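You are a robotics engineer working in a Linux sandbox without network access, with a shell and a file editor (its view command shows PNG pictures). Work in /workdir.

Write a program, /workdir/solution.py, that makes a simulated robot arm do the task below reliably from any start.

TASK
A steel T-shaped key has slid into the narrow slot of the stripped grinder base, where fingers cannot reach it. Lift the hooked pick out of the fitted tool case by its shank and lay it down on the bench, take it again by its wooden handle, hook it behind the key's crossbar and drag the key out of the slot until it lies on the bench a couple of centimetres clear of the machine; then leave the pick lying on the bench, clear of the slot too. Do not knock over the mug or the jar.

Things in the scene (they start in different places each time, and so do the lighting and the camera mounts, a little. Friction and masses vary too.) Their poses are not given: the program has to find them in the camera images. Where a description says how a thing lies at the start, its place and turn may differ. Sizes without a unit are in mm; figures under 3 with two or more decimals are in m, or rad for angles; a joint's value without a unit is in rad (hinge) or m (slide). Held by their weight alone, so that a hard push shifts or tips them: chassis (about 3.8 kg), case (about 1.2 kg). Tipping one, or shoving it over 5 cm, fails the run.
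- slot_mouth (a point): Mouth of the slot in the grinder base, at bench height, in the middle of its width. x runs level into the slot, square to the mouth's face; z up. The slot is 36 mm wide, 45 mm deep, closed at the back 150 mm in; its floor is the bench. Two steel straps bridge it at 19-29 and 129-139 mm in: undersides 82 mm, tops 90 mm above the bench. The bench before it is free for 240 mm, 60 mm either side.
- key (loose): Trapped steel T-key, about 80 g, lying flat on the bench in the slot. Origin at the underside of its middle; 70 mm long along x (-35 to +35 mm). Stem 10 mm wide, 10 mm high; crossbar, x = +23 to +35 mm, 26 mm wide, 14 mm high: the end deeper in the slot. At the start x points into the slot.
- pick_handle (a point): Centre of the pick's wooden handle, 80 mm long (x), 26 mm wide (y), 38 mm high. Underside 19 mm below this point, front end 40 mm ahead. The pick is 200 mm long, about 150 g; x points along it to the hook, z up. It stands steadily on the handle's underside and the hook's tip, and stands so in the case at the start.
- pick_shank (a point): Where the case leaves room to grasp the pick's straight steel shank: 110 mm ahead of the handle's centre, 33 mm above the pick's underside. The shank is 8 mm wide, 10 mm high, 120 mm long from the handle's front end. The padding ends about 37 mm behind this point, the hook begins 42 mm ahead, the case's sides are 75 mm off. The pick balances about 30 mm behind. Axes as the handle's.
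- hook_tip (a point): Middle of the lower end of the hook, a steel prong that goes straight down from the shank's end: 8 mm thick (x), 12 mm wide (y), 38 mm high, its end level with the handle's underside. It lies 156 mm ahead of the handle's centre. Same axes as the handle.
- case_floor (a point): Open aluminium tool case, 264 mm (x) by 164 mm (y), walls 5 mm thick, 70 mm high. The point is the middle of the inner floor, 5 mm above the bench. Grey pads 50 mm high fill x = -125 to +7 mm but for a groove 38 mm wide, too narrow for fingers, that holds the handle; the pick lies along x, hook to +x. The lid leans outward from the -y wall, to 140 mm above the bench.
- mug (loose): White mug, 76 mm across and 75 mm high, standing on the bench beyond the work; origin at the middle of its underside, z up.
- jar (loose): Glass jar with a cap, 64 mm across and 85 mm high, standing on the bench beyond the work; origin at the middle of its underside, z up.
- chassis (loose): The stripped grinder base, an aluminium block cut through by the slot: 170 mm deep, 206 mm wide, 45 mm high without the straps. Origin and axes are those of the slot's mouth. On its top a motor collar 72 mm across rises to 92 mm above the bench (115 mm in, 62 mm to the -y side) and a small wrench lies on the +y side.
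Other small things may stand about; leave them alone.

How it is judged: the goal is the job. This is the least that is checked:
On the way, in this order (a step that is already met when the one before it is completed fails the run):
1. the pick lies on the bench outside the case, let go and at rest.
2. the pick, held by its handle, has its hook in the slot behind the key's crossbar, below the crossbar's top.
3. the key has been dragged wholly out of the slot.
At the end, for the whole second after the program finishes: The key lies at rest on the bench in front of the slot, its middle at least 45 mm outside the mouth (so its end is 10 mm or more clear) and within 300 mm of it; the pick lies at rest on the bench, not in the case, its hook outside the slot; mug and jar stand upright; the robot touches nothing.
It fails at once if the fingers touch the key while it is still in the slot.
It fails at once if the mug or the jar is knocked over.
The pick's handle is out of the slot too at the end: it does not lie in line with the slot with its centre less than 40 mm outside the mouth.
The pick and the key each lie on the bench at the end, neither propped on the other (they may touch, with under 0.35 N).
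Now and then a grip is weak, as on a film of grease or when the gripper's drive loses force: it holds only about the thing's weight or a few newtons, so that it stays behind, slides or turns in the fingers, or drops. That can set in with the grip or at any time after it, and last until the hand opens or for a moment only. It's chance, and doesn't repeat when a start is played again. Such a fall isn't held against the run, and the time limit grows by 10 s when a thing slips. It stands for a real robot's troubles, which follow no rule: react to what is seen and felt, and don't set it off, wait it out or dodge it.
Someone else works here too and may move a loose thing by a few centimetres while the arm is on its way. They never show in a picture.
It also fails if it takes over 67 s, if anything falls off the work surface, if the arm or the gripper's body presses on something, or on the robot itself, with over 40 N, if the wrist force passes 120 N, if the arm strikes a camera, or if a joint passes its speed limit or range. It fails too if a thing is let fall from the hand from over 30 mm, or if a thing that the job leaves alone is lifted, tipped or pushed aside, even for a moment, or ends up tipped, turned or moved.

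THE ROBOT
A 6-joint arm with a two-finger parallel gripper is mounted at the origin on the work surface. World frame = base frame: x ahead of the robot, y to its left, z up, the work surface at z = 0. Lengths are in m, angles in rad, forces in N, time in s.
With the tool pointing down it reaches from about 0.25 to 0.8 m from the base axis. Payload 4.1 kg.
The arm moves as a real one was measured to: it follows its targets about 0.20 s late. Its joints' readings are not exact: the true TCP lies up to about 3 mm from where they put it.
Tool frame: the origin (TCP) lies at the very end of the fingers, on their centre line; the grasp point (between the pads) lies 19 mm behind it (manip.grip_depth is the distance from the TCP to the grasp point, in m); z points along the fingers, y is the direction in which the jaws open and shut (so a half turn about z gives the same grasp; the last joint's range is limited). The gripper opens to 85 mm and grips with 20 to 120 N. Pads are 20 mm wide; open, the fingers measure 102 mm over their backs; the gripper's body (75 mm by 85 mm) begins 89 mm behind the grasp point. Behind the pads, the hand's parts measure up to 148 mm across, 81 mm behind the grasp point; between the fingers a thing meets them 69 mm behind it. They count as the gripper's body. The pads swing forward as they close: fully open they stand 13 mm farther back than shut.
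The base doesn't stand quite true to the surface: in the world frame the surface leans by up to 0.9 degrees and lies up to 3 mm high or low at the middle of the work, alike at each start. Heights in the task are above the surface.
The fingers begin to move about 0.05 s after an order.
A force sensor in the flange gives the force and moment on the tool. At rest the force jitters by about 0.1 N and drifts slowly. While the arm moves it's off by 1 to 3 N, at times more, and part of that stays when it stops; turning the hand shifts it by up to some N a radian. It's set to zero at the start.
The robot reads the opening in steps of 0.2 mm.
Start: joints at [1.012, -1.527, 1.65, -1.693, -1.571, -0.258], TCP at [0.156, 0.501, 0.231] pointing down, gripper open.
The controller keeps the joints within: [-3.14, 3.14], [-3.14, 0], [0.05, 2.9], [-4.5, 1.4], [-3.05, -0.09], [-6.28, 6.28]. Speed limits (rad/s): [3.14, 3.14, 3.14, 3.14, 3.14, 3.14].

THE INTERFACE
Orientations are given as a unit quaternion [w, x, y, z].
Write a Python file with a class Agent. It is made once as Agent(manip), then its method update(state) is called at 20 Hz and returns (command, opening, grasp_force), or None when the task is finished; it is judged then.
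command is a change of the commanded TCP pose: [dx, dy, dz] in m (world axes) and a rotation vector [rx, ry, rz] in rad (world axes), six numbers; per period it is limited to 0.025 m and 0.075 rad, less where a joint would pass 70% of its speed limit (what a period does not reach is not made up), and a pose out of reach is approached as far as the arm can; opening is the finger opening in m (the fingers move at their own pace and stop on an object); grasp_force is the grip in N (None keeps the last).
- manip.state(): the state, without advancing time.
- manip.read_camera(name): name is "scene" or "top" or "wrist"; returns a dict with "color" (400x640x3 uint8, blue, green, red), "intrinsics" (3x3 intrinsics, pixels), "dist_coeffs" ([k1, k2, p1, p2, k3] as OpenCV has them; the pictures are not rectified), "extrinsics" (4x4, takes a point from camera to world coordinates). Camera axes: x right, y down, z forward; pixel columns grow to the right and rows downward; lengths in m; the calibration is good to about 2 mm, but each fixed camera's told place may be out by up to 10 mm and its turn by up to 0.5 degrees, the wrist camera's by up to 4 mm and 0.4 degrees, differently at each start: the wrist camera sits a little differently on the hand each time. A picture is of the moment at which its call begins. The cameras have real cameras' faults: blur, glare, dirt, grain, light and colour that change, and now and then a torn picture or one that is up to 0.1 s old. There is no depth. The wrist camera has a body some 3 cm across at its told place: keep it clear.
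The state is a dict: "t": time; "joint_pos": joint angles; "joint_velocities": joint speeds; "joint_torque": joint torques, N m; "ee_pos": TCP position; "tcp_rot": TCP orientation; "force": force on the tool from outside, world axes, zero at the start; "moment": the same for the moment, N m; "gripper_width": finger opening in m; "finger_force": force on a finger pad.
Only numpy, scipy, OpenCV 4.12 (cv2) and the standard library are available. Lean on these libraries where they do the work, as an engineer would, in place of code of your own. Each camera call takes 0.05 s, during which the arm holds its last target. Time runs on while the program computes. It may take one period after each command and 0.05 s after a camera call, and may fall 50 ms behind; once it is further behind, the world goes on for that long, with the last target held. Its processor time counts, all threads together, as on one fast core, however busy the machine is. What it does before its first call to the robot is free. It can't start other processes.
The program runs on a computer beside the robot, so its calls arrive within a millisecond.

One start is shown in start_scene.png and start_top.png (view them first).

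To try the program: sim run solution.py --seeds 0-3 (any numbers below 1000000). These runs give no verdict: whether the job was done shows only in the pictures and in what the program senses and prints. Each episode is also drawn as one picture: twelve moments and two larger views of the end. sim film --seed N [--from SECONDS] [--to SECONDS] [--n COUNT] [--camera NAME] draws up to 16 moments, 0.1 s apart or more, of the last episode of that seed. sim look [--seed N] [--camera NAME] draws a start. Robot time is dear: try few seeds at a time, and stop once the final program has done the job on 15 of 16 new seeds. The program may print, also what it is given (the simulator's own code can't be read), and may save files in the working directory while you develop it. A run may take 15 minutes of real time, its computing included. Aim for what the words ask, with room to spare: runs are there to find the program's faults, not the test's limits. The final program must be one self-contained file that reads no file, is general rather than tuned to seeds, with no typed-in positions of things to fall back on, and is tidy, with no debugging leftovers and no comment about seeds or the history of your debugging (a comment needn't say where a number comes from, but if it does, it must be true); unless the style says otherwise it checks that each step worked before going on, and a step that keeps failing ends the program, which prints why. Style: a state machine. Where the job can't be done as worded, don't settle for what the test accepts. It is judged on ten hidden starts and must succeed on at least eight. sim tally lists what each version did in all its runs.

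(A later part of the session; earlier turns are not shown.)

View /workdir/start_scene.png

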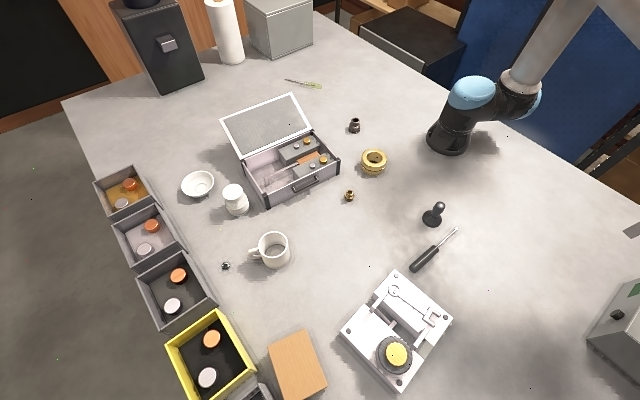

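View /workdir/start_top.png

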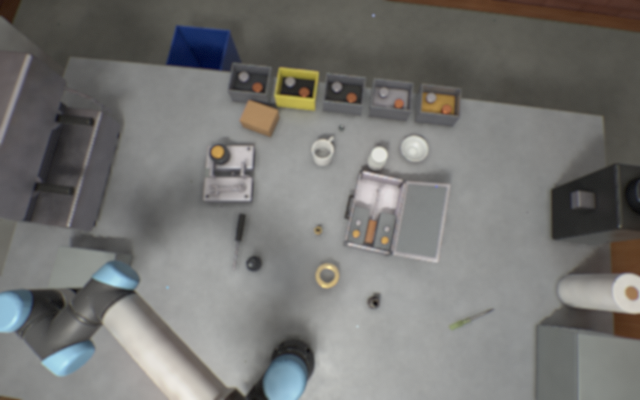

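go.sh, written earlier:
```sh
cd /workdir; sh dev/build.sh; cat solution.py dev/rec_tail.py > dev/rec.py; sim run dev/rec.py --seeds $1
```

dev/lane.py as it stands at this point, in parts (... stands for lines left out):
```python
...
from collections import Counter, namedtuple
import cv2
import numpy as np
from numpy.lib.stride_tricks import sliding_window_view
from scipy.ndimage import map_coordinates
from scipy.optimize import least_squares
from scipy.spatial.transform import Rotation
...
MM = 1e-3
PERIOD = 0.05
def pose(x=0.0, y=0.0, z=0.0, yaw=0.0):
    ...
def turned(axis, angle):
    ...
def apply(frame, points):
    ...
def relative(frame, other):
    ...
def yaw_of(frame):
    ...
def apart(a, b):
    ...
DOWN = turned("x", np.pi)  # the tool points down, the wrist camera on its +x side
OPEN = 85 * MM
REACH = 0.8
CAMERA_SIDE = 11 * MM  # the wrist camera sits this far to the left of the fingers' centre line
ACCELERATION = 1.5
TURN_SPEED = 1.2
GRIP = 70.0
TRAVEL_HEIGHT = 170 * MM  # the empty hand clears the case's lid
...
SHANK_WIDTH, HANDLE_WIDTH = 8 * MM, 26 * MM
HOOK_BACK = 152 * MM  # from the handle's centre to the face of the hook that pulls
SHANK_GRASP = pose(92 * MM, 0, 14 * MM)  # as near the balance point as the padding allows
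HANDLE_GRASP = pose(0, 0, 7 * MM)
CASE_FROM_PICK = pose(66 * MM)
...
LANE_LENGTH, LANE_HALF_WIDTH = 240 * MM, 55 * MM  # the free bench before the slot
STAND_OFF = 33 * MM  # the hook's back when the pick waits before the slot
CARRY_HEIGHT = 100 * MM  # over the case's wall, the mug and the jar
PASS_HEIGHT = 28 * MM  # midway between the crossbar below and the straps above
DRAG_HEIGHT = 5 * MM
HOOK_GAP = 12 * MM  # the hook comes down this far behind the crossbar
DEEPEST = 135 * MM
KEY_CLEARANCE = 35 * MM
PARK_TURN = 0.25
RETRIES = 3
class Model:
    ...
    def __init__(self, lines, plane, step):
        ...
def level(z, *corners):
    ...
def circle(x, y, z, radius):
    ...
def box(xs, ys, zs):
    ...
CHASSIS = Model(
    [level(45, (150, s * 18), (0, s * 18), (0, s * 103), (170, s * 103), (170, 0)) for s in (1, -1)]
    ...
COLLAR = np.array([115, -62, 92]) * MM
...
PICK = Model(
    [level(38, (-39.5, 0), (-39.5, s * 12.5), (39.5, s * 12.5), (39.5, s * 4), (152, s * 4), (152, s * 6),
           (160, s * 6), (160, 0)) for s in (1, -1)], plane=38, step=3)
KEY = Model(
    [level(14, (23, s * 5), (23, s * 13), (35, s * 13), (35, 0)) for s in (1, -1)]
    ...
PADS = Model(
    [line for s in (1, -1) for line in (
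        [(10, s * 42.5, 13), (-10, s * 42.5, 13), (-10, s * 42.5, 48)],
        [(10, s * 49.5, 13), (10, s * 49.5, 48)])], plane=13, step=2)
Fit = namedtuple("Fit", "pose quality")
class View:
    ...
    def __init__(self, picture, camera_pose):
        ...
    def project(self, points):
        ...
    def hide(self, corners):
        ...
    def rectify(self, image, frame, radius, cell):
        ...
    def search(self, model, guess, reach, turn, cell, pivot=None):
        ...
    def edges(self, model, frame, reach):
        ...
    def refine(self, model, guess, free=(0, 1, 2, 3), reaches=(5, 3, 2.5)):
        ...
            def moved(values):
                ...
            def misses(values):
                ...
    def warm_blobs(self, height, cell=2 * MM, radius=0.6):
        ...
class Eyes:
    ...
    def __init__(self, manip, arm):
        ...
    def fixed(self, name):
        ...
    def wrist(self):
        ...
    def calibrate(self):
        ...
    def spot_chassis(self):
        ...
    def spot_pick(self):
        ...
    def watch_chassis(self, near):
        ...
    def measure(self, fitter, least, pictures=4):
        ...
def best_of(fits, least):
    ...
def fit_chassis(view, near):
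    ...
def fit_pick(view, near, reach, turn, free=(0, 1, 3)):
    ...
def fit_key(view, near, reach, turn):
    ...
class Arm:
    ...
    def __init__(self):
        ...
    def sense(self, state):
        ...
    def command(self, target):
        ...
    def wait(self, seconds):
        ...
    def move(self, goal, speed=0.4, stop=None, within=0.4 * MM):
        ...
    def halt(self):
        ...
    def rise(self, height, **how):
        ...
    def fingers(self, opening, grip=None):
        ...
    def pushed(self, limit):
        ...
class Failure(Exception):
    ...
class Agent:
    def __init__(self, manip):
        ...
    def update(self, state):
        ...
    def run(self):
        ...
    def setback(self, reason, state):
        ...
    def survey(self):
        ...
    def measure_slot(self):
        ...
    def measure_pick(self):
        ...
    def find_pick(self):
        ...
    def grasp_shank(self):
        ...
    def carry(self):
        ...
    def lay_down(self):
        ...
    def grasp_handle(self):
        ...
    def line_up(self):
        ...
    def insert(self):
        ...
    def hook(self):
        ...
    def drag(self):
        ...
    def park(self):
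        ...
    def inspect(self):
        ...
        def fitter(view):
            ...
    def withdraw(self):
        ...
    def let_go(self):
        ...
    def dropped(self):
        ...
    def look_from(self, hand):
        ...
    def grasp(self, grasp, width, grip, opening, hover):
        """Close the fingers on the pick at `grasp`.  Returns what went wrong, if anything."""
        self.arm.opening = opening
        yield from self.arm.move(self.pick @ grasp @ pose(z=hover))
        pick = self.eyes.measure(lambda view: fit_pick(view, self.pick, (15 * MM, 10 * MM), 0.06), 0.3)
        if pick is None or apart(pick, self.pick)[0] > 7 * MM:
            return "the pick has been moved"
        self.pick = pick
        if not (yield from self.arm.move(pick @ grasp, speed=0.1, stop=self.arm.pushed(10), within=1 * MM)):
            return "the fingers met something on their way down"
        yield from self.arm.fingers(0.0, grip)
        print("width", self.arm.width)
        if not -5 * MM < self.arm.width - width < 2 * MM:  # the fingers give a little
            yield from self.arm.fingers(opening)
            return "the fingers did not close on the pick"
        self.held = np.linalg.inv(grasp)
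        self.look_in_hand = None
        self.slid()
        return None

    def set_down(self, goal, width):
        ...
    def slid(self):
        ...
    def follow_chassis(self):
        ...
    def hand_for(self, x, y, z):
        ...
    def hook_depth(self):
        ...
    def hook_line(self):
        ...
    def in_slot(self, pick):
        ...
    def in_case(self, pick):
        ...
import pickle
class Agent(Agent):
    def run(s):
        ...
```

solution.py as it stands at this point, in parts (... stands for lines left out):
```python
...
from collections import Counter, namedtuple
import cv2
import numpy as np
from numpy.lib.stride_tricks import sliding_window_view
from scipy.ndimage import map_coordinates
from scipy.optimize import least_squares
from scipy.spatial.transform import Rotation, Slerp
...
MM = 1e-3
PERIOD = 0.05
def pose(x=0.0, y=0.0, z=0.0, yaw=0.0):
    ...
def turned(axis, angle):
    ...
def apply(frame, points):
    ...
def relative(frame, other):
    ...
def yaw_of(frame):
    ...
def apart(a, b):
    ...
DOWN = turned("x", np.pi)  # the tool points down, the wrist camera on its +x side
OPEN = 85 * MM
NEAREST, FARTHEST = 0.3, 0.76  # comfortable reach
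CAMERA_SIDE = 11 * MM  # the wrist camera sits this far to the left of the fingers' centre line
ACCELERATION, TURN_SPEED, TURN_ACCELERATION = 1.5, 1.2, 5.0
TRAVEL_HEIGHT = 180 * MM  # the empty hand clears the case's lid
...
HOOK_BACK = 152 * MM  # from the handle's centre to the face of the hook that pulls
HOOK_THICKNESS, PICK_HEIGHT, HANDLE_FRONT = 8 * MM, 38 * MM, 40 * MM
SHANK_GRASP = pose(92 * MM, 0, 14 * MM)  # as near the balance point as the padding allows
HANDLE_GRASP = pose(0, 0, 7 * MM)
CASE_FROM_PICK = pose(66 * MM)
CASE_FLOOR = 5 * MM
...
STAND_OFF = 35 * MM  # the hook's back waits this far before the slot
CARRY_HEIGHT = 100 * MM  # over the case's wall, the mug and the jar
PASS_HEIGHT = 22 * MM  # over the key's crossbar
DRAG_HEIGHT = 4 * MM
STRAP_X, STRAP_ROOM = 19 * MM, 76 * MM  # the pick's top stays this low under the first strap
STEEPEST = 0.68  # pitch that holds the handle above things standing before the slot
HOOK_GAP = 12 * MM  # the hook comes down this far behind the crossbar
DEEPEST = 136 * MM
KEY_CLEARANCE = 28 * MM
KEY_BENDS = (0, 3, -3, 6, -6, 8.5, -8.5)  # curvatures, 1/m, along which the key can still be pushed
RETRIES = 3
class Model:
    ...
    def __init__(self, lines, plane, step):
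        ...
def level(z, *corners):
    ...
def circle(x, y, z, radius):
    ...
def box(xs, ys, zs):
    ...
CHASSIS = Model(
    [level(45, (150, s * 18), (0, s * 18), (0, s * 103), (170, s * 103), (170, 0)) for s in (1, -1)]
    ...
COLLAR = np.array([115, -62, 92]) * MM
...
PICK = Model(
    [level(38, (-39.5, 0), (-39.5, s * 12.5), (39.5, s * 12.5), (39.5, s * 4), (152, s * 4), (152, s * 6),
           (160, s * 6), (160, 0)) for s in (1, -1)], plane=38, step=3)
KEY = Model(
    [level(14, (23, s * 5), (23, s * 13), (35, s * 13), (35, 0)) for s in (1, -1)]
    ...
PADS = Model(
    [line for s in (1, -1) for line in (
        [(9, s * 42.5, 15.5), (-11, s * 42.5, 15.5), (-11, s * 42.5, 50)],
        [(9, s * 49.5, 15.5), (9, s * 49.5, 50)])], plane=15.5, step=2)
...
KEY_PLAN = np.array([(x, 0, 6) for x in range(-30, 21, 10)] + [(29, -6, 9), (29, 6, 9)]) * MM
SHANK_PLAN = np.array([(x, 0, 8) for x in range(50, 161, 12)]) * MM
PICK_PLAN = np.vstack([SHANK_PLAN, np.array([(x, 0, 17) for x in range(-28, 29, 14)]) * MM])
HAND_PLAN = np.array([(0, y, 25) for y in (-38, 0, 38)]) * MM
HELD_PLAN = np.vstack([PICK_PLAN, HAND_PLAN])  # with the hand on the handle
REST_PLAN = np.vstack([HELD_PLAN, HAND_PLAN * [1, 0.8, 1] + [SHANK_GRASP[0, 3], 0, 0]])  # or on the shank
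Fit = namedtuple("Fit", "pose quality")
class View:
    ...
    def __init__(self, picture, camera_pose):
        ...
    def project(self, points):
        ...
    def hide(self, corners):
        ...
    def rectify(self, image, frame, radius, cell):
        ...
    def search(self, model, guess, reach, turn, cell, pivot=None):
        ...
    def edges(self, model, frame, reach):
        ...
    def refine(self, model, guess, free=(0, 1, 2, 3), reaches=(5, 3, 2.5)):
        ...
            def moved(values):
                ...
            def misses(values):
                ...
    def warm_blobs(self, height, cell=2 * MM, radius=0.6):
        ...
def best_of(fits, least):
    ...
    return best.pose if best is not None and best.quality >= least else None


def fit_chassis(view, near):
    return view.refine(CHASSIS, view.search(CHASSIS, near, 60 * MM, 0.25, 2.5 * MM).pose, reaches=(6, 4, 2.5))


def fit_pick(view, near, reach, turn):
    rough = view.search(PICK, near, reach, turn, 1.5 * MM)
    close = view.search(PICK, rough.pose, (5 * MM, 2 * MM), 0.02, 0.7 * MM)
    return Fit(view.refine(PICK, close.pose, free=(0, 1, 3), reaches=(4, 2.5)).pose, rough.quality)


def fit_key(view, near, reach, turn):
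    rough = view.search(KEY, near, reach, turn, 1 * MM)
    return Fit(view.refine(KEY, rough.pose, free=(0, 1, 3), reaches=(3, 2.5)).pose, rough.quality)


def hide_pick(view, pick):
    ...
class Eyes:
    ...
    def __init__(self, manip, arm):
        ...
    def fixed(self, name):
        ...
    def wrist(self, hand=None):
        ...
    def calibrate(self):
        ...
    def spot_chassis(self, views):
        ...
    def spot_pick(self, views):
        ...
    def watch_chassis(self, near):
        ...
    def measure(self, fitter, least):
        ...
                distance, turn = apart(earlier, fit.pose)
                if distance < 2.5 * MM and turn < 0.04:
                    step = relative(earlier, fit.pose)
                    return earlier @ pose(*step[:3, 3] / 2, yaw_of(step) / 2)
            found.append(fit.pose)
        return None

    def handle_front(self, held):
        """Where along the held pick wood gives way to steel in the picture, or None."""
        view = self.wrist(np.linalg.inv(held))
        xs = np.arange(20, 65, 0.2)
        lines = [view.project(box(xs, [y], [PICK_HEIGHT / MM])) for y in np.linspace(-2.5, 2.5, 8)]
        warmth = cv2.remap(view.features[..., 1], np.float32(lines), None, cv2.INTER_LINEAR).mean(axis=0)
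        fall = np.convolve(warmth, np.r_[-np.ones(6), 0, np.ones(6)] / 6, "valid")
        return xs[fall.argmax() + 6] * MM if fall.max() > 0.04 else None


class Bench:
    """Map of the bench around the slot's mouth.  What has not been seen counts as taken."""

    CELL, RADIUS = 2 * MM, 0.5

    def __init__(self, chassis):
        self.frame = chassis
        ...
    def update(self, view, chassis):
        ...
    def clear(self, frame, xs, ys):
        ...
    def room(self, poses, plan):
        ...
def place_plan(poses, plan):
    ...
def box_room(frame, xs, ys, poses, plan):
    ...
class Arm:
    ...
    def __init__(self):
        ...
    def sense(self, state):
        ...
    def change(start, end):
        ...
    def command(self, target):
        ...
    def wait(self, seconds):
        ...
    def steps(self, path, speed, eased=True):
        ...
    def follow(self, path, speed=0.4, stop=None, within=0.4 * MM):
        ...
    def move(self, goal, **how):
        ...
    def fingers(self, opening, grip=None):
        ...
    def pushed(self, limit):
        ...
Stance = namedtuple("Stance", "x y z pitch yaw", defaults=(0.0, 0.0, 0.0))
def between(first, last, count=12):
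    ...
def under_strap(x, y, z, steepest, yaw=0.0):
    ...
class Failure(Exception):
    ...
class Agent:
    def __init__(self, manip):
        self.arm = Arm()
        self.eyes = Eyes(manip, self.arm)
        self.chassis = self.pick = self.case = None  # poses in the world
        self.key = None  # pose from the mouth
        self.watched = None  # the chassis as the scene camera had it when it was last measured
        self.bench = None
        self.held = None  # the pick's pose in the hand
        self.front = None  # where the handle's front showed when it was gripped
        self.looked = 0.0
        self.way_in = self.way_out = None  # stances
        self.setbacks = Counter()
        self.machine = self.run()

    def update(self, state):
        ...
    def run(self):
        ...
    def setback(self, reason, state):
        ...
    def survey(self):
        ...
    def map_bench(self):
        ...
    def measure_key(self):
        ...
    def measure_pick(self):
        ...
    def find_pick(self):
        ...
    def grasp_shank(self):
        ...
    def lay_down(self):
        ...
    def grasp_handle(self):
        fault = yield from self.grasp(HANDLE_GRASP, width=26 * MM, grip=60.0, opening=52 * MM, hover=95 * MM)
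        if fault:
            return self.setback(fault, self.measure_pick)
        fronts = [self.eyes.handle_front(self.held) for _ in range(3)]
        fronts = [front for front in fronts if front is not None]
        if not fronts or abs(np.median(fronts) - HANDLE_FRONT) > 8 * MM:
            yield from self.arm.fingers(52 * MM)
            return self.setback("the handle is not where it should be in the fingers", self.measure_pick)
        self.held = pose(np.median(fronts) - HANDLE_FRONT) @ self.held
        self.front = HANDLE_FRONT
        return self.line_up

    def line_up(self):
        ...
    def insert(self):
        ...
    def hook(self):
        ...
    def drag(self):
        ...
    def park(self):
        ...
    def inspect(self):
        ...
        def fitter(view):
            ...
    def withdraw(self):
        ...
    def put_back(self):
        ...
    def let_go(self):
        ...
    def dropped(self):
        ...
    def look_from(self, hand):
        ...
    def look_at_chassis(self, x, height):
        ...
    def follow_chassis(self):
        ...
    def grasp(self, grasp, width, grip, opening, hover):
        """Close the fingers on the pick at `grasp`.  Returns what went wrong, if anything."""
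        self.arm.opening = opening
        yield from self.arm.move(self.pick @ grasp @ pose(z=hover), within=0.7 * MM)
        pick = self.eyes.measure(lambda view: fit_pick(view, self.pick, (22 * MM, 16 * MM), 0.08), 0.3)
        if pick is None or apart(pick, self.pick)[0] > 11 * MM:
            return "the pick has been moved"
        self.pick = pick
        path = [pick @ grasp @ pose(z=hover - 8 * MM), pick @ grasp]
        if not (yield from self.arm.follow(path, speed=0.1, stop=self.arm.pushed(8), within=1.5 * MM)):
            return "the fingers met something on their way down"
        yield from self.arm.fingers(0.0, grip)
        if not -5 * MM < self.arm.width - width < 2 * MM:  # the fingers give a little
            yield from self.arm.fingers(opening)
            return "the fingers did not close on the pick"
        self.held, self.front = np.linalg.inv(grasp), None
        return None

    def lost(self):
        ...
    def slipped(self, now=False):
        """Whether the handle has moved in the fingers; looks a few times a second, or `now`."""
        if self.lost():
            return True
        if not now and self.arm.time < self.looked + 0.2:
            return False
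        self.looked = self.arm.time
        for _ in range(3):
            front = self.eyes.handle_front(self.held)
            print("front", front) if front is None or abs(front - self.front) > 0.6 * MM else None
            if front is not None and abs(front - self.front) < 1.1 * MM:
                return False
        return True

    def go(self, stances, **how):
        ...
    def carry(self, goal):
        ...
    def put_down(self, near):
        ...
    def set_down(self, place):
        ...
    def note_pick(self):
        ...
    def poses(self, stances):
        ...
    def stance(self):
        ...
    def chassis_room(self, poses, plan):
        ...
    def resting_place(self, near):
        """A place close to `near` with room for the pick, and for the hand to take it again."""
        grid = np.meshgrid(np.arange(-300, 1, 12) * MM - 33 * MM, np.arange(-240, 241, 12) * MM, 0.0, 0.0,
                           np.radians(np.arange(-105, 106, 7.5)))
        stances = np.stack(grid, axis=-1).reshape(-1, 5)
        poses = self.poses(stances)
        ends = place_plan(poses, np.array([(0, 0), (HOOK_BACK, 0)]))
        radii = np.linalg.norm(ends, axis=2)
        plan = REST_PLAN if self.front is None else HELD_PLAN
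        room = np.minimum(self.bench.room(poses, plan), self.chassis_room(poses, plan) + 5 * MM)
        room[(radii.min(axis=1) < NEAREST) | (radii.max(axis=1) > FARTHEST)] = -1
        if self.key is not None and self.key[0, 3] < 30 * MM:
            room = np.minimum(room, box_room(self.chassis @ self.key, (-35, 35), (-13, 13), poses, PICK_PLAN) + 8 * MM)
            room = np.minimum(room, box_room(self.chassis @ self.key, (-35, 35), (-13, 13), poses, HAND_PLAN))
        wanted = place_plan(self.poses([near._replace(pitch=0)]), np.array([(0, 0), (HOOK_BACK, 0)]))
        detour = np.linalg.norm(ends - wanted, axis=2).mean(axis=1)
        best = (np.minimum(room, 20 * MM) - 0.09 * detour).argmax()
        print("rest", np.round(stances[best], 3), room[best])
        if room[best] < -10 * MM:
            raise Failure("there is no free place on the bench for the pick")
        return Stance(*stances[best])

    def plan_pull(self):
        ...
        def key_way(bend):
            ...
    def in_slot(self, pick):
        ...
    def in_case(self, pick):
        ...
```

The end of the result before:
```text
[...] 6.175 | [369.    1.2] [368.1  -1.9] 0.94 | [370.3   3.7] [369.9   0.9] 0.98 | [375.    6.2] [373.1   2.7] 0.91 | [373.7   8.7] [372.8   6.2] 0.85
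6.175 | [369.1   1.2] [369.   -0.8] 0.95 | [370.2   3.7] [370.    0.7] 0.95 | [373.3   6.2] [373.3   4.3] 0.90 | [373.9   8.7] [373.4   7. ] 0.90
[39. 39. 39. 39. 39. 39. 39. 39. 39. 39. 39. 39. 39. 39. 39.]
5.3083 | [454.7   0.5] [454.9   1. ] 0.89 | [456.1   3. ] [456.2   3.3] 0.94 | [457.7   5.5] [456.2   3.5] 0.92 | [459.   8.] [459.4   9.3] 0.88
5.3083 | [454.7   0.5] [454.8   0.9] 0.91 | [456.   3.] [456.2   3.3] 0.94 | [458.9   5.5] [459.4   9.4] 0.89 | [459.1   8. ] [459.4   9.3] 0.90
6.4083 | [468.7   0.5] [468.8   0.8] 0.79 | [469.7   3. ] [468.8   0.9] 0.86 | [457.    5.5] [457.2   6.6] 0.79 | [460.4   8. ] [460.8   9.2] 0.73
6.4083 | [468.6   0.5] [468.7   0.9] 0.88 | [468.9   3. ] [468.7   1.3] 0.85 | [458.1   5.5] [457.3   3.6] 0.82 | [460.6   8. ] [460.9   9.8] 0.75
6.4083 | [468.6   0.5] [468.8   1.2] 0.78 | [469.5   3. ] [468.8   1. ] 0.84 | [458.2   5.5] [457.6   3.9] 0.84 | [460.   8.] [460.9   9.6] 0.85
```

```bash
cd /workdir; python3 - <<'E'
s=open('dev/p2.py').read()
def rep(a,b):
    global s
    assert a in s, a
    s=s.replace(a,b)
a=s.index("def fit_pick"); b=s.index("def fit_key")
s=s[:a]+'''def handle_shift(view, pick):
    """How far ahead of its place on `pick` the wooden handle gives way to the steel shank, or None."""
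    xs = np.arange(-25, 25, 0.2) + HANDLE_FRONT / MM
    lines = [view.project(apply(pick, box(xs, [y], [PICK_HEIGHT / MM]))) for y in np.linspace(-2.5, 2.5, 8)]
    warmth = cv2.remap(view.features[..., 1], np.float32(lines), None, cv2.INTER_LINEAR).mean(axis=0)
    fall = np.convolve(warmth, np.r_[-np.ones(8), 0, np.ones(8)] / 8, "valid")
    return xs[fall.argmax() + 8] * MM - HANDLE_FRONT if fall.max() > 0.04 else None


def fit_pick(view, near, reach, turn):
    """The long edges give the pick's line, the handle's front end its place along that line."""
    rough = view.search(PICK, near, reach, turn, 1.5 * MM)
    shift = handle_shift(view, rough.pose)
    if shift is None:
        return Fit(near, 0.0)
    close = view.search(PICK, rough.pose @ pose(shift), (0, 2 * MM), 0.02, 0.7 * MM)
    return Fit(view.refine(PICK, close.pose, free=(1, 3), reaches=(4, 2.5)).pose, rough.quality)


'''+s[b:]
a=s.index("    def handle_front"); b=s.index("class Bench")
s=s[:a]+'''    def shift_in_hand(self, held):
        return handle_shift(self.wrist(np.eye(4)), held)


'''+s[b:]
a=s.index("        fronts = [self.eyes"); b=s.index("        return self.line_up")
s=s[:a]+'''        shifts = [shift for shift in (self.eyes.shift_in_hand(self.held) for _ in range(3)) if shift is not None]
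        if not shifts or abs(np.median(shifts)) > 8 * MM:
            yield from self.arm.fingers(52 * MM)
            return self.setback("the handle is not where it should be in the fingers", self.measure_pick)
        self.held = pose(np.median(shifts)) @ self.held
'''+s[b:]
rep("""            front = self.eyes.handle_front(self.held)
            print("front", front) if front is None or abs(front - self.front) > 0.6 * MM else None
            if front is not None and abs(front - self.front) < 1.1 * MM:""","""            shift = self.eyes.shift_in_hand(self.held)
            print("shift", shift) if shift is None or abs(shift) > 0.5 * MM else None
            if shift is not None and abs(shift) < 1.1 * MM:""")
rep("        self.front = None  # where the handle's front showed when it was gripped\n","")
rep("self.held, self.front = np.linalg.inv(grasp), None","self.held = np.linalg.inv(grasp)")
rep("plan = REST_PLAN if self.front is None else HELD_PLAN","plan = REST_PLAN if self.held[0, 3] < -HANDLE_FRONT else HELD_PLAN  # held by the shank, or the handle")
open('dev/p2.py','w').write(s)
E
sh dev/go.sh 11,2,3,4,10
```

```text
seed 11: ran (81.83 s, 0.53 s of it while the program computed)
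  peaks (forces smoothed over 0.04 s; joint_speed as a share of its limit): {'wrist_N': 30.62, 'joint_speed': 0.35}
  printed:
    [ERROR:0@344.234] global loadsave.cpp:1669 imencodeWithMetadata imencode(): can't encode data: OpenCV(4.12.0) /io/opencv/modules/imgcodecs/src/grfmt_base.cpp:215: error: (-10:Unknown error code -10) Raw image encoder error: Maximum supported image dimension is 65500 pixels in function 'throwOnError'
    
    [ERROR:0@344.235] global loadsave.cpp:1669 imencodeWithMetadata imencode(): can't encode data: OpenCV(4.12.0) /io/opencv/modules/imgcodecs/src/grfmt_base.cpp:215: error: (-10:Unknown error code -10) Raw image encoder error: Maximum supported image dimension is 65500 pixels in function 'throwOnError'
    
    [ERROR:0@344.235] global loadsave.cpp:1669 imencodeWithMetadata imencode(): can't encode data: OpenCV(4.12.0) /io/opencv/modules/imgcodecs/src/grfmt_base.cpp:215: error: (-10:Unknown error code -10) Raw image encoder error: Maximum supported image dimension is 65500 pixels in function 'throwOnError'
    
    [ERROR:0@344.235] global loadsave.cpp:1669 imencodeWithMetadata imencode(): can't encode data: OpenCV(4.12.0) /io/opencv/modules/imgcodecs/src/grfmt_base.cpp:215: error: (-10:Unknown error code -10) Raw image encoder error: Maximum supported image dimension is 65500 pixels in function 'throwOnError'
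    
    [ERROR:0@344.235] global loadsave.cpp:1669 imencodeWithMetadata imencode(): can't encode data: OpenCV(4.12.0) /io/opencv/modules/imgcodecs/src/grfmt_base.cpp:215: error: (-10:Unknown error code -10) Raw image encoder error: Maximum supported image dimension is 65500 pixels in function 'throwOnError'
    
    [ERROR:0@344.235] global loadsave.cpp:1669 imencodeWithMetadata imencode(): can't encode data: OpenCV(4.12.0) /io/opencv/modules/imgcodecs/src/grfmt_base.cpp:215: error: (-10:Unknown error code -10) Raw image encoder error: Maximum supported image dimension is 65500 pixels in function 'throwOnError'
    
    [ERROR:0@344.235] global loadsave.cpp:1669 imencodeWithMetadata imencode(): can't encode data: OpenCV(4.12.0) /io/opencv/modules/imgcodecs/src/grfmt_base.cpp:215: error: (-10:Unknown error code -10) Raw image encoder error: Maximum supported image dimension is 65500 pixels in function 'throwOnError'
    
    [ERROR:0@344.235] global loadsave.cpp:1669 imencodeWithMetadata imencode(): can't encode data: OpenCV(4.12.0) /io/opencv/modules/imgcodecs/src/grfmt_base.cpp:215: error: (-10:Unknown error code -10) Raw image encoder error: Maximum supported image dimension is 65500 pixels in function 'throwOnError'
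    
    [ERROR:0@344.236] global loadsave.cpp:1669 imencodeWithMetadata imencode(): can't encode data: OpenCV(4.12.0) /io/opencv/modules/imgcodecs/src/grfmt_base.cpp:215: error: (-10:Unknown error code -10) Raw image encoder error: Maximum supported image dimension is 65500 pixels in function 'throwOnError'
    
    [ERROR:0@344.236] global loadsave.cpp:1669 imencodeWithMetadata imencode(): can't encode data: OpenCV(4.12.0) /io/opencv/modules/imgcodecs/src/grfmt_base.cpp:215: error: (-10:Unknown error code -10) Raw image encoder error: Maximum supported image dimension is 65500 pixels in function 'throwOnError'
    
    [ERROR:0@344.236] global loadsave.cpp:1669 imencodeWithMetadata imencode(): can't encode data: OpenCV(4.12.0) /io/opencv/modules/imgcodecs/src/grfmt_base.cpp:215: error: (-10:Unknown error code -10) Raw image encoder error: Maximum supported image dimension is 65500 pixels in function 'throwOnError'
    
    [ERROR:0@344.236] global loadsave.cpp:1669 imencodeWithMetadata imencode(): can't encode data: OpenCV(4.12.0) /io/opencv/modules/imgcodecs/src/grfmt_base.cpp:215: error: (-10:Unknown error code -10) Raw image encoder error: Maximum supported image dimension is 65500 pixels in function 'throwOnError'
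    
    [ERROR:0@344.236] global loadsave.cpp:1669 imencodeWithMetadata imencode(): can't encode data: OpenCV(4.12.0) /io/opencv/modules/imgcodecs/src/grfmt_base.cpp:215: error: (-10:Unknown error code -10) Raw image encoder error: Maximum supported image dimension is 65500 pixels in function 'throwOnError'
    
    [ERROR:0@344.236] global loadsave.cpp:1669 imencodeWithMetadata imencode(): can't encode data: OpenCV(4.12.0) /io/opencv/modules/imgcodecs/src/grfmt_base.cpp:215: error: (-10:Unknown error code -10) Raw image encoder error: Maximum supported image dimension is 65500 pixels in function 'throwOnError'
    
    [ERROR:0@344.236] global loadsave.cpp:1669 imencodeWithMetadata imencode(): can't encode data: OpenCV(4.12.0) /io/opencv/modules/imgcodecs/src/grfmt_base.cpp:215: error: (-10:Unknown error code -10) Raw image encoder error: Maximum supported image dimension is 65500 pixels in function 'throwOnError'
    
    [ERROR:0@344.236] global loadsave.cpp:1669 imencodeWithMetadata imencode(): can't encode data: OpenCV(4.12.0) /io/opencv/modules/imgcodecs/src/grfmt_base.cpp:215: error: (-10:Unknown error code -10) Raw image encoder error: Maximum supported image dimension is 65500 pixels in function 'throwOnError'
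    
    [ERROR:0@344.236] global loadsave.cpp:1669 imencodeWithMetadata imencode(): can't encode data: OpenCV(4.12.0) /io/opencv/modules/imgcodecs/src/grfmt_base.cpp:215: error: (-10:Unknown error code -10) Raw image encoder error: Maximum supported image dimension is 65500 pixels in function 'throwOnError'
    
    [ERROR:0@344.236] global loadsave.cpp:1669 imencodeWithMetadata imencode(): can't encode data: OpenCV(4.12.0) /io/opencv/modules/imgcodecs/src/grfmt_base.cpp:215: error: (-10:Unknown error code -10) Raw image encoder error: Maximum supported image dimension is 65500 pixels in function 'throwOnError'
    
    [ERROR:0@344.236] global loadsave.cpp:1669 imencodeWithMetadata imencode(): can't encode data: OpenCV(4.12.0) /io/opencv/modules/imgcodecs/src/grfmt_base.cpp:215: error: (-10:Unknown error code -10) Raw image encoder error: Maximum supported image dimension is 65500 pixels in function 'throwOnError'
    
    [ERROR:0@344.236] global loadsave.cpp:1669 imencodeWithMetadata imencode(): can't encode data: OpenCV(4.12.0) /io/opencv/modules/imgcodecs/src/grfmt_base.cpp:215: error: (-10:Unknown error code -10) Raw image encoder error: Maximum supported image dimension is 65500 pixels in function 'throwOnError'
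    
    [ERROR:0@344.237] global loadsave.cpp:1669 imencodeWithMetadata imencode(): can't encode data: OpenCV(4.12.0) /io/opencv/modules/imgcodecs/src/grfmt_base.cpp:215: error: (-10:Unknown error code -10) Raw image encoder error: Maximum supported image dimension is 65500 pixels in function 'throwOnError'
    
    [ERROR:0@344.237] global loadsave.cpp:1669 imencodeWithMetadata imencode(): can't encode data: OpenCV(4.12.0) /io/opencv/modules/imgcodecs/src/grfmt_base.cpp:215: error: (-10:Unknown error code -10) Raw image encoder error: Maximum supported image dimension is 65500 pixels in function 'throwOnError'
    
    [ERROR:0@344.237] global loadsave.cpp:1669 imencodeWithMetadata imencode(): can't encode data: OpenCV(4.12.0) /io/opencv/modules/imgcodecs/src/grfmt_base.cpp:215: error: (-10:Unknown error code -10) Raw image encoder error: Maximum supported image dimension is 65500 pixels in function 'throwOnError'
    
    [ERROR:0@344.237] global loadsave.cpp:1669 imencodeWithMetadata imencode(): can't encode data: OpenCV(4.12.0) /io/opencv/modules/imgcodecs/src/grfmt_base.cpp:215: error: (-10:Unknown error code -10) Raw image encoder error: Maximum supported image dimension is 65500 pixels in function 'throwOnError'
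    
    [ERROR:0@344.237] global loadsave.cpp:1669 imencodeWithMetadata imencode(): can't encode data: OpenCV(4.12.0) /io/opencv/modules/imgcodecs/src/grfmt_base.cpp:215: error: (-10:Unknown error code -10) Raw image encoder error: Maximum supported image dimension is 65500 pixels in function 'throwOnError'
    
    [ERROR:0@344.237] global loadsave.cpp:1669 imencodeWithMetadata imencode(): can't encode data: OpenCV(4.12.0) /io/opencv/modules/imgcodecs/src/grfmt_base.cpp:215: error: (-10:Unknown error code -10) Raw image encoder error: Maximum supported image dimension is 65500 pixels in function 'throwOnError'
    
    [ERROR:0@344.237] global loadsave.cpp:1669 imencodeWithMetadata imencode(): can't encode data: OpenCV(4.12.0) /io/opencv/modules/imgcodecs/src/grfmt_base.cpp:215: error: (-10:Unknown error code -10) Raw image encoder error: Maximum supported image dimension is 65500 pixels in function 'throwOnError'
    
    [ERROR:0@344.237] global loadsave.cpp:1669 imencodeWithMetadata imencode(): can't encode data: OpenCV(4.12.0) /io/opencv/modules/imgcodecs/src/grfmt_base.cpp:215: error: (-10:Unknown error code -10) Raw image encoder error: Maximum supported image dimension is 65500 pixels in function 'throwOnError'
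    
    [ERROR:0@344.237] global loadsave.cpp:1669 imencodeWithMetadata imencode(): can't encode data: OpenCV(4.12.0) /io/opencv/modules/imgcodecs/src/grfmt_base.cpp:215: error: (-10:Unknown error code -10) Raw image encoder error: Maximum supported image dimension is 65500 pixels in function 'throwOnError'
    
    [ERROR:0@344.237] global loadsave.cpp:1669 imencodeWithMetadata imencode(): can't encode data: OpenCV(4.12.0) /io/opencv/modules/imgcodecs/src/grfmt_base.cpp:215: error: (-10:Unknown error code -10) Raw image encoder error: Maximum supported image dimension is 65500 pixels in function 'throwOnError'
    
    [ERROR:0@344.237] global loadsave.cpp:1669 imencodeWithMetadata imencode(): can't encode data: OpenCV(4.12.0) /io/opencv/modules/imgcodecs/src/grfmt_base.cpp:215: error: (-10:Unknown error code -10) Raw image encoder error: Maximum supported image dimension is 65500 pixels in function 'throwOnError'
    
    [ERROR:0@344.237] global loadsave.cpp:1669 imencodeWithMetadata imencode(): can't encode data: OpenCV(4.12.0) /io/opencv/modules/imgcodecs/src/grfmt_base.cpp:215: error: (-10:Unknown error code -10) Raw image encoder error: Maximum supported image dimension is 65500 pixels in function 'throwOnError'
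    
    [ERROR:0@344.237] global loadsave.cpp:1669 imencodeWithMetadata imencode(): can't encode data: OpenCV(4.12.0) /io/opencv/modules/imgcodecs/src/grfmt_base.cpp:215: error: (-10:Unknown error code -10) Raw image encoder error: Maximum supported image dimension is 65500 pixels in function 'throwOnError'
    
    [ERROR:0@344.237] global loadsave.cpp:1669 imencodeWithMetadata imencode(): can't encode data: OpenCV(4.12.0) /io/opencv/modules/imgcodecs/src/grfmt_base.cpp:215: error: (-10:Unknown error code -10) Raw image encoder error: Maximum supported image dimension is 65500 pixels in function 'throwOnError'
    
    [ERROR:0@344.237] global loadsave.cpp:1669 imencodeWithMetadata imencode(): can't encode data: OpenCV(4.12.0) /io/opencv/modules/imgcodecs/src/grfmt_base.cpp:215: error: (-10:Unknown error code -10) Raw image encoder error: Maximum supported image dimension is 65500 pixels in function 'throwOnError'
    
    [ERROR:0@344.237] global loadsave.cpp:1669 imencodeWithMetadata imencode(): can't encode data: OpenCV(4.12.0) /io/opencv/modules/imgcodecs/src/grfmt_base.cpp:215: error: (-10:Unknown error code -10) Raw image encoder error: Maximum supported image dimension is 65500 pixels in function 'throwOnError'
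    
    [ERROR:0@344.237] global loadsave.cpp:1669 imencodeWithMetadata imencode(): can't encode data: OpenCV(4.12.0) /io/opencv/modules/imgcodecs/src/grfmt_base.cpp:215: error: (-10:Unknown error code -10) Raw image encoder error: Maximum supported image dimension is 65500 pixels in function 'throwOnError'
    
    [ERROR:0@344.237] global loadsave.cpp:1669 imencodeWithMetadata imencode(): can't encode data: OpenCV(4.12.0) /io/opencv/modules/imgcodecs/src/grfmt_base.cpp:215: error: (-10:Unknown error code -10) Raw image encoder error: Maximum supported image dimension is 65500 pixels in function 'throwOnError'
    
    [ERROR:0@344.237] global loadsave.cpp:1669 imencodeWithMetadata imencode(): can't encode data: OpenCV(4.12.0) /io/opencv/modules/imgcodecs/src/grfmt_base.cpp:215: error: (-10:Unknown error code -10) Raw image encoder error: Maximum supported image dimension is 65500 pixels in function 'throwOnError'
    
    [ERROR:0@344.237] global loadsave.cpp:1669 imencodeWithMetadata imencode(): can't encode data: OpenCV(4.12.0) /io/opencv/modules/imgcodecs/src/grfmt_base.cpp:215: error: (-10:Unknown error code -10) Raw image encoder error: Maximum supported image dimension is 65500 pixels in function 'throwOnError'
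    
    [ERROR:0@344.237] global loadsave.cpp:1669 imencodeWithMetadata imencode(): can't encode data: OpenCV(4.12.0) /io/opencv/modules/imgcodecs/src/grfmt_base.cpp:215: error: (-10:Unknown error code -10) Raw image encoder error: Maximum supported image dimension is 65500 pixels in function 'throwOnError'
    
    [ERROR:0@344.237] global loadsave.cpp:1669 imencodeWithMetadata imencode(): can't encode data: OpenCV(4.12.0) /io/opencv/modules/imgcodecs/src/grfmt_base.cpp:215: error: (-10:Unknown error code -10) Raw image encoder error: Maximum supported image dimension is 65500 pixels in function 'throwOnError'
    
    [ERROR:0@344.238] global loadsave.cpp:1669 imencodeWithMetadata imencode(): can't encode data: OpenCV(4.12.0) /io/opencv/modules/imgcodecs/src/grfmt_base.cpp:215: error: (-10:Unknown error code -10) Raw image encoder error: Maximum supported image dimension is 65500 pixels in function 'throwOnError'
    
    [ERROR:0@344.238] global loadsave.cpp:1669 imencodeWithMetadata imencode(): can't encode data: OpenCV(4.12.0) /io/opencv/modules/imgcodecs/src/grfmt_base.cpp:215: error: (-10:Unknown error code -10) Raw image encoder error: Maximum supported image dimension is 65500 pixels in function 'throwOnError'
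    
    [ERROR:0@344.238] global loadsave.cpp:1669 imencodeWithMetadata imencode(): can't encode data: OpenCV(4.12.0) /io/opencv/modules/imgcodecs/src/grfmt_base.cpp:215: error: (-10:Unknown error code -10) Raw image encoder error: Maximum supported image dimension is 65500 pixels in function 'throwOnError'
    
    [ERROR:0@344.238] global loadsave.cpp:1669 imencodeWithMetadata imencode(): can't encode data: OpenCV(4.12.0) /io/opencv/modules/imgcodecs/src/grfmt_base.cpp:215: error: (-10:Unknown error code -10) Raw image encoder error: Maximum supported image dimension is 65500 pixels in function 'throwOnError'
    
    [ERROR:0@344.238] global loadsave.cpp:1669 imencodeWithMetadata imencode(): can't encode data: OpenCV(4.12.0) /io/opencv/modules/imgcodecs/src/grfmt_base.cpp:215: error: (-10:Unknown error code -10) Raw image encoder error: Maximum supported image dimension is 65500 pixels in function 'throwOnError'
    
    [ERROR:0@344.238] global loadsave.cpp:1669 imencodeWithMetadata imencode(): can't encode data: OpenCV(4.12.0) /io/opencv/modules/imgcodecs/src/grfmt_base.cpp:215: error: (-10:Unknown error code -10) Raw image encoder error: Maximum supported image dimension is 65500 pixels in function 'throwOnError'
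< truncated lines 99-187 >
            m [0.68, 0.69] [413.4 -456.3 5.9 | 9.7]
      4.9 s  grasp_shank
            m [0.53, 0.53] [415.0 -454.3 5.9 | 9.2]
      7.7 s  lay_down
    rest [-0.069 -0.108  0.     0.    -0.654] 0.01975659504532814
    carry 0.1 0.0 [-0.069 -0.108  0.022  0.    -0.654]
    touch True 4.683690772084072
     12.8 s  measure_key
            m [0.81, 0.79] [410.7 221.5 0.8 | 72.6]
            m [0.7, 0.7] [422.2 264.8 0.8 | 69.9]
     14.8 s  measure_pick
            m [0.79, 0.79] [368.8 31.7 0.9 | 35.2]
     16.5 s  grasp_handle
            m [0.58, 0.58] [367.9 31.9 0.9 | 35.3]
     19.5 s  line_up
    pull [-0.006 -0.004 -0.006  0.005 -0.006  0.008 -0.006] 8.5 0.68 0.0922898748226003 0.00022034649929120317
    carry 0.1 0.0 [-0.035  0.003  0.022  0.68   0.   ]
     23.0 s  insert
     25.1 s  hook
    floor 8.6222902229666
     25.9 s  setback: the hook came down on the key
     25.9 s  withdraw
     27.8 s  put_back
    rest [-0.033 -0.048  0.     0.    -0.131] 0.02018759250640869
    carry 0.1 0.0 [-0.033 -0.048  0.022  0.    -0.131]
    touch True 5.266329596608403
     31.5 s  measure_key
            m [0.77, 0.76] [410.5 221.4 0.7 | 72.5]
            m [0.72, 0.7] [422.2 264.7 0.7 | 69.9]
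     33.5 s  measure_pick
            m [0.84, 0.84] [383.4 36.4 0.8 | 65.2]
     35.0 s  grasp_handle
            m [0.63, 0.63] [382.6 36.3 0.8 | 65.3]
     38.0 s  line_up
    pull [-0.006  0.008 -0.006  0.011 -0.006  0.016 -0.006] 3 0.68 0.09241094146438449 0.00021585359529679624
    carry 0.1 0.0 [-0.035  0.003  0.022  0.68   0.   ]
     41.0 s  insert
     43.0 s  hook
    floor 8.619380760391833
     43.8 s  setback: the hook came down on the key
     43.8 s  withdraw
     45.8 s  put_back
    rest [-0.033 -0.048  0.     0.    -0.131] 0.02018759250640869
    carry 0.1 0.0 [-0.033 -0.048  0.022  0.    -0.131]
    touch True 0.4503367587157985
     49.9 s  measure_key
            m [0.77, 0.79] [410.6 221.8 0.8 | 72.5]
            m [0.7, 0.7] [422.2 264.8 0.8 | 69.8]
     51.9 s  measure_pick
            m [0.83, 0.83] [384.1 36.3 0.7 | 65.3]
     53.3 s  grasp_handle
            m [0.63, 0.63] [383.3 36.5 0.7 | 65.4]
     56.4 s  line_up
    pull [-0.006  0.008 -0.006  0.011 -0.006  0.016 -0.006] 3 0.68 0.09207967323451166 0.00019590991652774256
    carry 0.1 0.0 [-0.035  0.003  0.022  0.68   0.   ]
     59.4 s  insert
     61.3 s  hook
    floor 8.616180005342324
     62.2 s  setback: the hook came down on the key
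     62.2 s  withdraw
     64.1 s  put_back
    rest [-0.033 -0.048  0.     0.    -0.131] 0.02057519406080246
    carry 0.1 0.0 [-0.033 -0.048  0.022  0.    -0.131]
    rec 307464 shift [-2.9 -1.5 -1.5 | 0.0] 0.7962962962962963 key [44.5 1.8 -0.0 | -2.7]
    touch True 0.34688577972868406
     68.3 s  measure_key
            m [0.79, 0.76] [410.5 221.4 0.8 | 72.5]
            m [0.69, 0.7] [422.2 264.7 0.8 | 69.9]
     70.3 s  measure_pick
            m [0.83, 0.84] [383.9 36.8 0.8 | 65.3]
     71.7 s  grasp_handle
            m [0.64, 0.63] [383.0 36.8 0.8 | 65.3]
     74.8 s  line_up
    pull [-0.006  0.008 -0.006  0.011 -0.006  0.016 -0.006] 3 0.68 0.09234835697217918 0.00022330025914987523
    carry 0.1 0.0 [-0.035  0.003  0.022  0.68   0.   ]
     77.8 s  insert
     79.7 s  hook
    floor 8.624149203509408
     80.5 s  setback: the hook came down on the key
    Giving up: the hook came down on the key, 4 times.
    rec 307464 shift [-2.9 -1.5 -1.5 | 0.0] 0.7962962962962963 key [44.8 1.8 0.0 | -2.6]
seed 2: stopped at 67.00 s: out of time (67.0 s, 0.35 s of it while the program computed)
  peaks (forces smoothed over 0.04 s; joint_speed as a share of its limit): {'wrist_N': 19.34, 'joint_speed': 0.46}; upsets: ['mug was moved 19 mm at 10.5 s']
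  printed:
      0.0 s  survey
      0.1 s  map_bench
            m [0.87, 0.88] [524.4 115.6 -0.9 | 74.3]
      2.6 s  measure_pick
            m [0.71, 0.71] [413.1 -387.2 4.1 | 2.9]
      4.9 s  grasp_shank
            m [0.46, 0.46] [413.8 -385.9 4.1 | 2.8]
      7.6 s  lay_down
    rest [-0.033  0.     0.     0.     0.524] 0.024803847577293345
    carry 0.1 0.0 [-0.033  0.     0.022  0.     0.524]
    touch True 2.1671111789397766
     12.9 s  measure_key
            m [0.87, 0.87] [523.7 116.3 -0.7 | 74.2]
            m [0.54, 0.54] [538.2 166.8 -0.7 | 71.3]
     14.8 s  measure_pick
            m [0.69, 0.7] [554.5 -64.9 -0.9 | 104.0]
     16.4 s  grasp_handle
            m [0.59, 0.59] [554.0 -65.2 -0.9 | 104.3]
     19.4 s  line_up
    pull [0.048 0.058 0.042 0.076 0.05  0.088 0.059] 0 0.68 0.10012321864249395 -0.0019106513597555253
    carry 0.022 0.68 [-0.035 -0.002  0.022  0.68   0.   ]
     22.1 s  insert
     24.2 s  hook
    floor 7.32394755228487
     25.0 s  setback: the hook came down on the key
     25.0 s  withdraw
     27.0 s  put_back
    rest [-0.033 -0.012  0.     0.     0.393] 0.024456722804932277
    carry 0.022 0.68 [-0.033 -0.012  0.022  0.     0.393]
    touch True 0.30469850676264804
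     30.8 s  measure_key
            m [0.86, 0.86] [523.8 116.3 -0.8 | 74.2]
            m [0.56, 0.55] [538.3 166.8 -0.8 | 71.4]
     32.8 s  measure_pick
            m [0.72, 0.71] [545.0 -70.0 -0.7 | 96.4]
     34.4 s  grasp_handle
            m [0.62, 0.62] [544.6 -70.2 -0.7 | 96.8]
     37.4 s  line_up
    pull [0.048 0.058 0.04  0.076 0.045 0.088 0.055] 0 0.68 0.10017784522016214 -0.0018790339988073975
    carry 0.022 0.68 [-0.035 -0.002  0.022  0.68   0.   ]
     40.0 s  insert
     42.1 s  hook
    floor 9.148370217980037
     42.8 s  setback: the hook came down on the key
     42.8 s  withdraw
     44.8 s  put_back
    rest [-0.033 -0.012  0.     0.     0.393] 0.02418139800429344
    carry 0.022 0.68 [-0.033 -0.012  0.022  0.     0.393]
    touch True 0.37691520118646504
     48.6 s  measure_key
            m [0.86, 0.86] [523.8 116.2 -0.8 | 74.2]
            m [0.55, 0.54] [538.3 166.9 -0.8 | 71.5]
     50.6 s  measure_pick
            m [0.71, 0.71] [545.3 -70.0 -0.8 | 96.5]
     52.2 s  grasp_handle
            m [0.62, 0.62] [544.9 -70.2 -0.8 | 96.9]
     55.2 s  line_up
    pull [0.045 0.056 0.039 0.074 0.047 0.086 0.056] 0 0.68 0.10020387230907805 -0.001885729747344851
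    carry 0.022 0.68 [-0.035 -0.002  0.022  0.68   0.   ]
     57.8 s  insert
     59.8 s  hook
    floor 7.321916299196681
     60.7 s  setback: the hook came down on the key
     60.7 s  withdraw
     62.7 s  put_back
    rest [-0.033 -0.012  0.     0.     0.393] 0.02375659570097923
    carry 0.022 0.68 [-0.033 -0.012  0.022  0.     0.393]
    rec 297414 shift [-1.4 -0.9 -1.2 | 0.0] 0.8240740740740741 key [52.7 -0.2 -0.0 | -2.8]
    touch True 0.38041438720662657
     66.4 s  measure_key
seed 3: stopped at 67.00 s: out of time (67.0 s, 0.43 s of it while the program computed)
  peaks (forces smoothed over 0.04 s; joint_speed as a share of its limit): {'wrist_N': 16.38, 'joint_speed': 0.41}; upsets: ['mug was moved 25 mm at 9.6 s']
  printed:
      0.0 s  survey
      0.1 s  map_bench
            m [0.88, 0.87] [582.3 31.2 -1.8 | 75.9]
      2.9 s  measure_pick
            m [0.73, 0.74] [322.4 -309.3 3.2 | 0.9]
      5.0 s  grasp_shank
            m [0.54, 0.53] [322.8 -307.9 3.2 | 0.2]
      7.8 s  lay_down
    rest [-0.033  0.012  0.     0.     0.393] 0.024456722804932277
    carry 0.1 0.0 [-0.033  0.012  0.022  0.     0.393]
    touch True 0.6089785456279111
     13.0 s  measure_key
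            m [0.82, 0.83] [582.7 31.9 -1.6 | 76.0]
            m [0.78, 0.78] [596.9 84.4 -1.6 | 71.9]
     14.9 s  measure_pick
            m [0.64, 0.65] [584.7 -149.1 -1.8 | 98.5]
     16.4 s  grasp_handle
            m [0.56, 0.56] [584.7 -149.0 -1.8 | 98.6]
     19.5 s  line_up
    pull [0.038 0.041 0.031 0.045 0.022 0.047 0.011] 0 0.68 0.1021575276516511 -0.003658677111255956
    carry 0.022 0.68 [-0.035 -0.004  0.022  0.68   0.   ]
     22.0 s  insert
     24.1 s  hook
    floor 7.328138181371541
     24.9 s  setback: the hook came down on the key
     24.9 s  withdraw
     26.9 s  put_back
    rest [-0.033  0.     0.     0.     0.262] 0.019787600636482237
    carry 0.022 0.68 [-0.033  0.     0.022  0.     0.262]
    touch True 0.22139189936150935
     30.5 s  measure_key
            m [0.84, 0.82] [582.7 32.0 -1.5 | 76.0]
            m [0.81, 0.8] [596.9 84.4 -1.5 | 72.3]
     32.5 s  measure_pick
            m [0.63, 0.63] [577.5 -152.7 -1.6 | 90.9]
     34.0 s  grasp_handle
            m [0.52, 0.52] [577.3 -152.6 -1.6 | 91.0]
     37.1 s  line_up
    pull [0.038 0.041 0.031 0.045 0.022 0.047 0.011] 0 0.68 0.10207133438945108 -0.0033647215492264007
    carry 0.022 0.68 [-0.035 -0.003  0.022  0.68   0.   ]
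     39.5 s  insert
     41.6 s  hook
    floor 7.322213326914925
     42.4 s  setback: the hook came down on the key
     42.4 s  withdraw
     44.4 s  put_back
    rest [-0.033  0.012  0.     0.     0.393] 0.024456722804932277
    carry 0.022 0.68 [-0.033  0.012  0.022  0.     0.393]
    touch True 0.3033633711112572
     48.0 s  measure_key
            m [0.81, 0.83] [582.7 32.0 -1.4 | 76.0]
            m [0.81, 0.8] [596.9 84.4 -1.4 | 72.2]
     50.1 s  measure_pick
            m [0.0, 0.0, 0.0, 0.0] None
     51.6 s  setback: the wrist camera does not find the pick
     51.6 s  find_pick
     52.9 s  measure_pick
            m [0.67, 0.66] [585.4 -148.0 -1.4 | 98.4]
     54.1 s  grasp_handle
            m [0.58, 0.58] [585.5 -148.0 -1.4 | 98.5]
     57.2 s  line_up
    pull [0.038 0.041 0.031 0.045 0.022 0.047 0.011] 0 0.68 0.10204407430896599 -0.0034283135042491707
    carry 0.022 0.68 [-0.035 -0.003  0.022  0.68   0.   ]
     59.8 s  insert
     61.8 s  hook
    floor 7.32997928683481
     62.6 s  setback: the hook came down on the key
     62.6 s  withdraw
     64.6 s  put_back
    rest [-0.045  0.     0.     0.     0.262] 0.021787600964307784
    carry 0.022 0.68 [-0.045  0.     0.022  0.     0.262]
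    rec 325989 shift [0.8 -0.2 1.0 | 0.0] 0.9722222222222222 key [54.3 -1.1 0.0 | -3.8]
seed 4: ran (33.02 s, 0.37 s of it while the program computed)
  peaks (forces smoothed over 0.04 s; joint_speed as a share of its limit): {'wrist_N': 18.29, 'joint_speed': 0.29}
  printed:
      0.0 s  survey
      0.1 s  map_bench
            m [0.81, 0.81] [569.7 231.5 0.4 | 74.3]
      2.4 s  measure_pick
            m [0.73, 0.73] [381.8 -321.3 5.4 | -6.1]
      4.9 s  grasp_shank
            m [0.59, 0.58] [383.5 -321.2 5.4 | -5.8]
      7.6 s  lay_down
    rest [-0.033  0.     0.     0.     0.   ] 0.024000000000000025
    carry 0.1 0.0 [-0.033  0.     0.022  0.     0.   ]
    touch True 2.1435800408775316
     12.9 s  measure_key
            m [0.75, 0.75] [569.9 232.7 0.3 | 74.3]
            m [0.85, 0.85] [584.8 283.3 0.3 | 72.0]
     14.7 s  measure_pick
            m [0.74, 0.74] [519.5 51.5 0.4 | 74.4]
     16.1 s  grasp_handle
            m [0.56, 0.55] [519.2 51.2 0.4 | 74.0]
     19.1 s  line_up
    pull [0.097 0.081 0.097 0.062 0.095 0.044 0.093] 0 0.0 0.10022632650860727 -0.002046978343826279
    carry 0.022 0.0 [-0.035 -0.002  0.022  0.     0.   ]
     19.9 s  insert
     21.8 s  hook
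    floor 0.9570455939172683
     23.7 s  drag
     26.0 s  park
    rest [-0.045 -0.06   0.     0.    -0.393] 0.020894839891733
    carry 0.022 0.0 [-0.045 -0.06   0.022  0.    -0.393]
    touch True 0.6136507067513726
     29.3 s  inspect
            m [0.74, 0.78] [569.6 231.8 0.6 | 74.3]
            m [0.8, 0.8] [521.1 53.0 0.3 | 51.9]
            m [0.73, 0.74] [554.4 170.2 0.6 | 75.1]
    Done: the key lies 28 mm clear of the machine.
    rec 313668 shift [1.2 -0.3 -3.5 | 0.0] 0.9814814814814815 key [-63.4 -2.0 0.0 | 0.8]
seed 10: stopped at 67.00 s: out of time (67.0 s, 0.62 s of it while the program computed)
  peaks (forces smoothed over 0.04 s; joint_speed as a share of its limit): {'wrist_N': 14.8, 'joint_speed': 0.53}
  printed:
      0.0 s  survey
      0.1 s  map_bench
            m [0.88, 0.87] [684.1 7.5 -1.1 | 76.0]
      3.0 s  measure_pick
            m [0.75, 0.75] [466.5 -331.4 3.9 | 15.9]
      5.0 s  grasp_shank
            m [0.53, 0.54] [467.3 -330.8 3.9 | 15.5]
      7.8 s  lay_down
    rest [-0.033  0.132  0.     0.     0.785] 0.01975659504532814
    carry 0.1 0.0 [-0.033  0.132  0.022  0.     0.785]
    touch True 1.4070035638131202
     13.2 s  measure_key
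            m [0.85, 0.84] [684.5 7.9 -1.8 | 76.2]
            m [0.86, 0.86] [698.4 57.3 -1.8 | 78.7]
     15.3 s  measure_pick
            m [0.78, 0.77] [627.3 -124.3 -1.1 | 120.9]
     17.1 s  grasp_handle
            m [0.64, 0.63] [627.3 -124.6 -1.1 | 121.3]
     20.1 s  line_up
    pull [ 0.024  0.01   0.024 -0.006  0.03  -0.006  0.033] 0 0.68 0.09871575575760784 -0.00014889730294860223
    carry 0.022 0.68 [-0.035 -0.     0.022  0.68   0.   ]
     23.0 s  insert
     25.1 s  hook
    floor 7.206799870165392
     25.9 s  setback: the hook came down on the key
     25.9 s  withdraw
     27.9 s  put_back
    rest [-0.033 -0.012  0.     0.    -0.785] 0.019787595599889754
    carry 0.022 0.68 [-0.033 -0.012  0.022  0.    -0.785]
    touch True 1.735255061867945
     31.8 s  measure_key
            m [0.84, 0.85] [684.7 8.0 -2.1 | 76.3]
            m [0.85, 0.85] [698.4 57.3 -2.1 | 78.6]
     34.0 s  measure_pick
            m [0.75, 0.75] [558.1 -105.7 -1.8 | 31.1]
     35.8 s  grasp_handle
            m [0.6, 0.59] [557.7 -106.1 -1.8 | 30.7]
     38.8 s  line_up
    pull [ 0.028  0.01   0.04  -0.006  0.045 -0.006  0.047] 0 0.68 0.0986358719063258 -0.00023921941395367357
    carry 0.022 0.68 [-0.035 -0.     0.022  0.68   0.   ]
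     41.8 s  insert
     43.7 s  hook
    floor 9.03589955399515
     44.5 s  setback: the hook came down on the key
     44.5 s  withdraw
     46.5 s  put_back
    rest [-0.033 -0.012  0.     0.    -0.654] 0.023362793952226638
    carry 0.022 0.68 [-0.033 -0.012  0.022  0.    -0.654]
    touch True 0.6079456325346745
     50.4 s  measure_key
            m [0.84, 0.87] [684.6 8.0 -2.1 | 76.2]
            m [0.85, 0.85] [698.5 57.3 -2.1 | 78.7]
     52.5 s  measure_pick
            m [0.75, 0.75] [569.9 -122.2 -2.1 | 39.1]
     54.2 s  grasp_handle
            m [0.6, 0.6] [569.7 -122.7 -2.1 | 38.8]
     57.2 s  line_up
    pull [ 0.028  0.01   0.04  -0.006  0.045 -0.006  0.047] 0 0.68 0.09876274682098864 -0.0001930796764674043
    carry 0.022 0.68 [-0.035 -0.     0.022  0.68   0.   ]
     60.0 s  insert
     62.1 s  hook
    floor 7.2003905607384215
     62.9 s  setback: the hook came down on the key
     62.9 s  withdraw
     64.9 s  put_back
    rest [-0.033 -0.012  0.     0.    -0.654] 0.021787600964307784
    carry 0.022 0.68 [-0.033 -0.012  0.022  0.    -0.654]
    rec 294884 shift [-1.2 2.7 -1.8 | 0.0] 0.9722222222222222 key [51.3 -1.7 0.0 | 2.5]
seed 2 drawn, picture: /workdir/pics/film_43_2.png
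seed 3 drawn, picture: /workdir/pics/film_43_3.png
seed 4 drawn, picture: /workdir/pics/film_43_4.png
seed 10 drawn, picture: /workdir/pics/film_43_10.png
seed 11 drawn, picture: /workdir/pics/film_43_11.png
5 run
```

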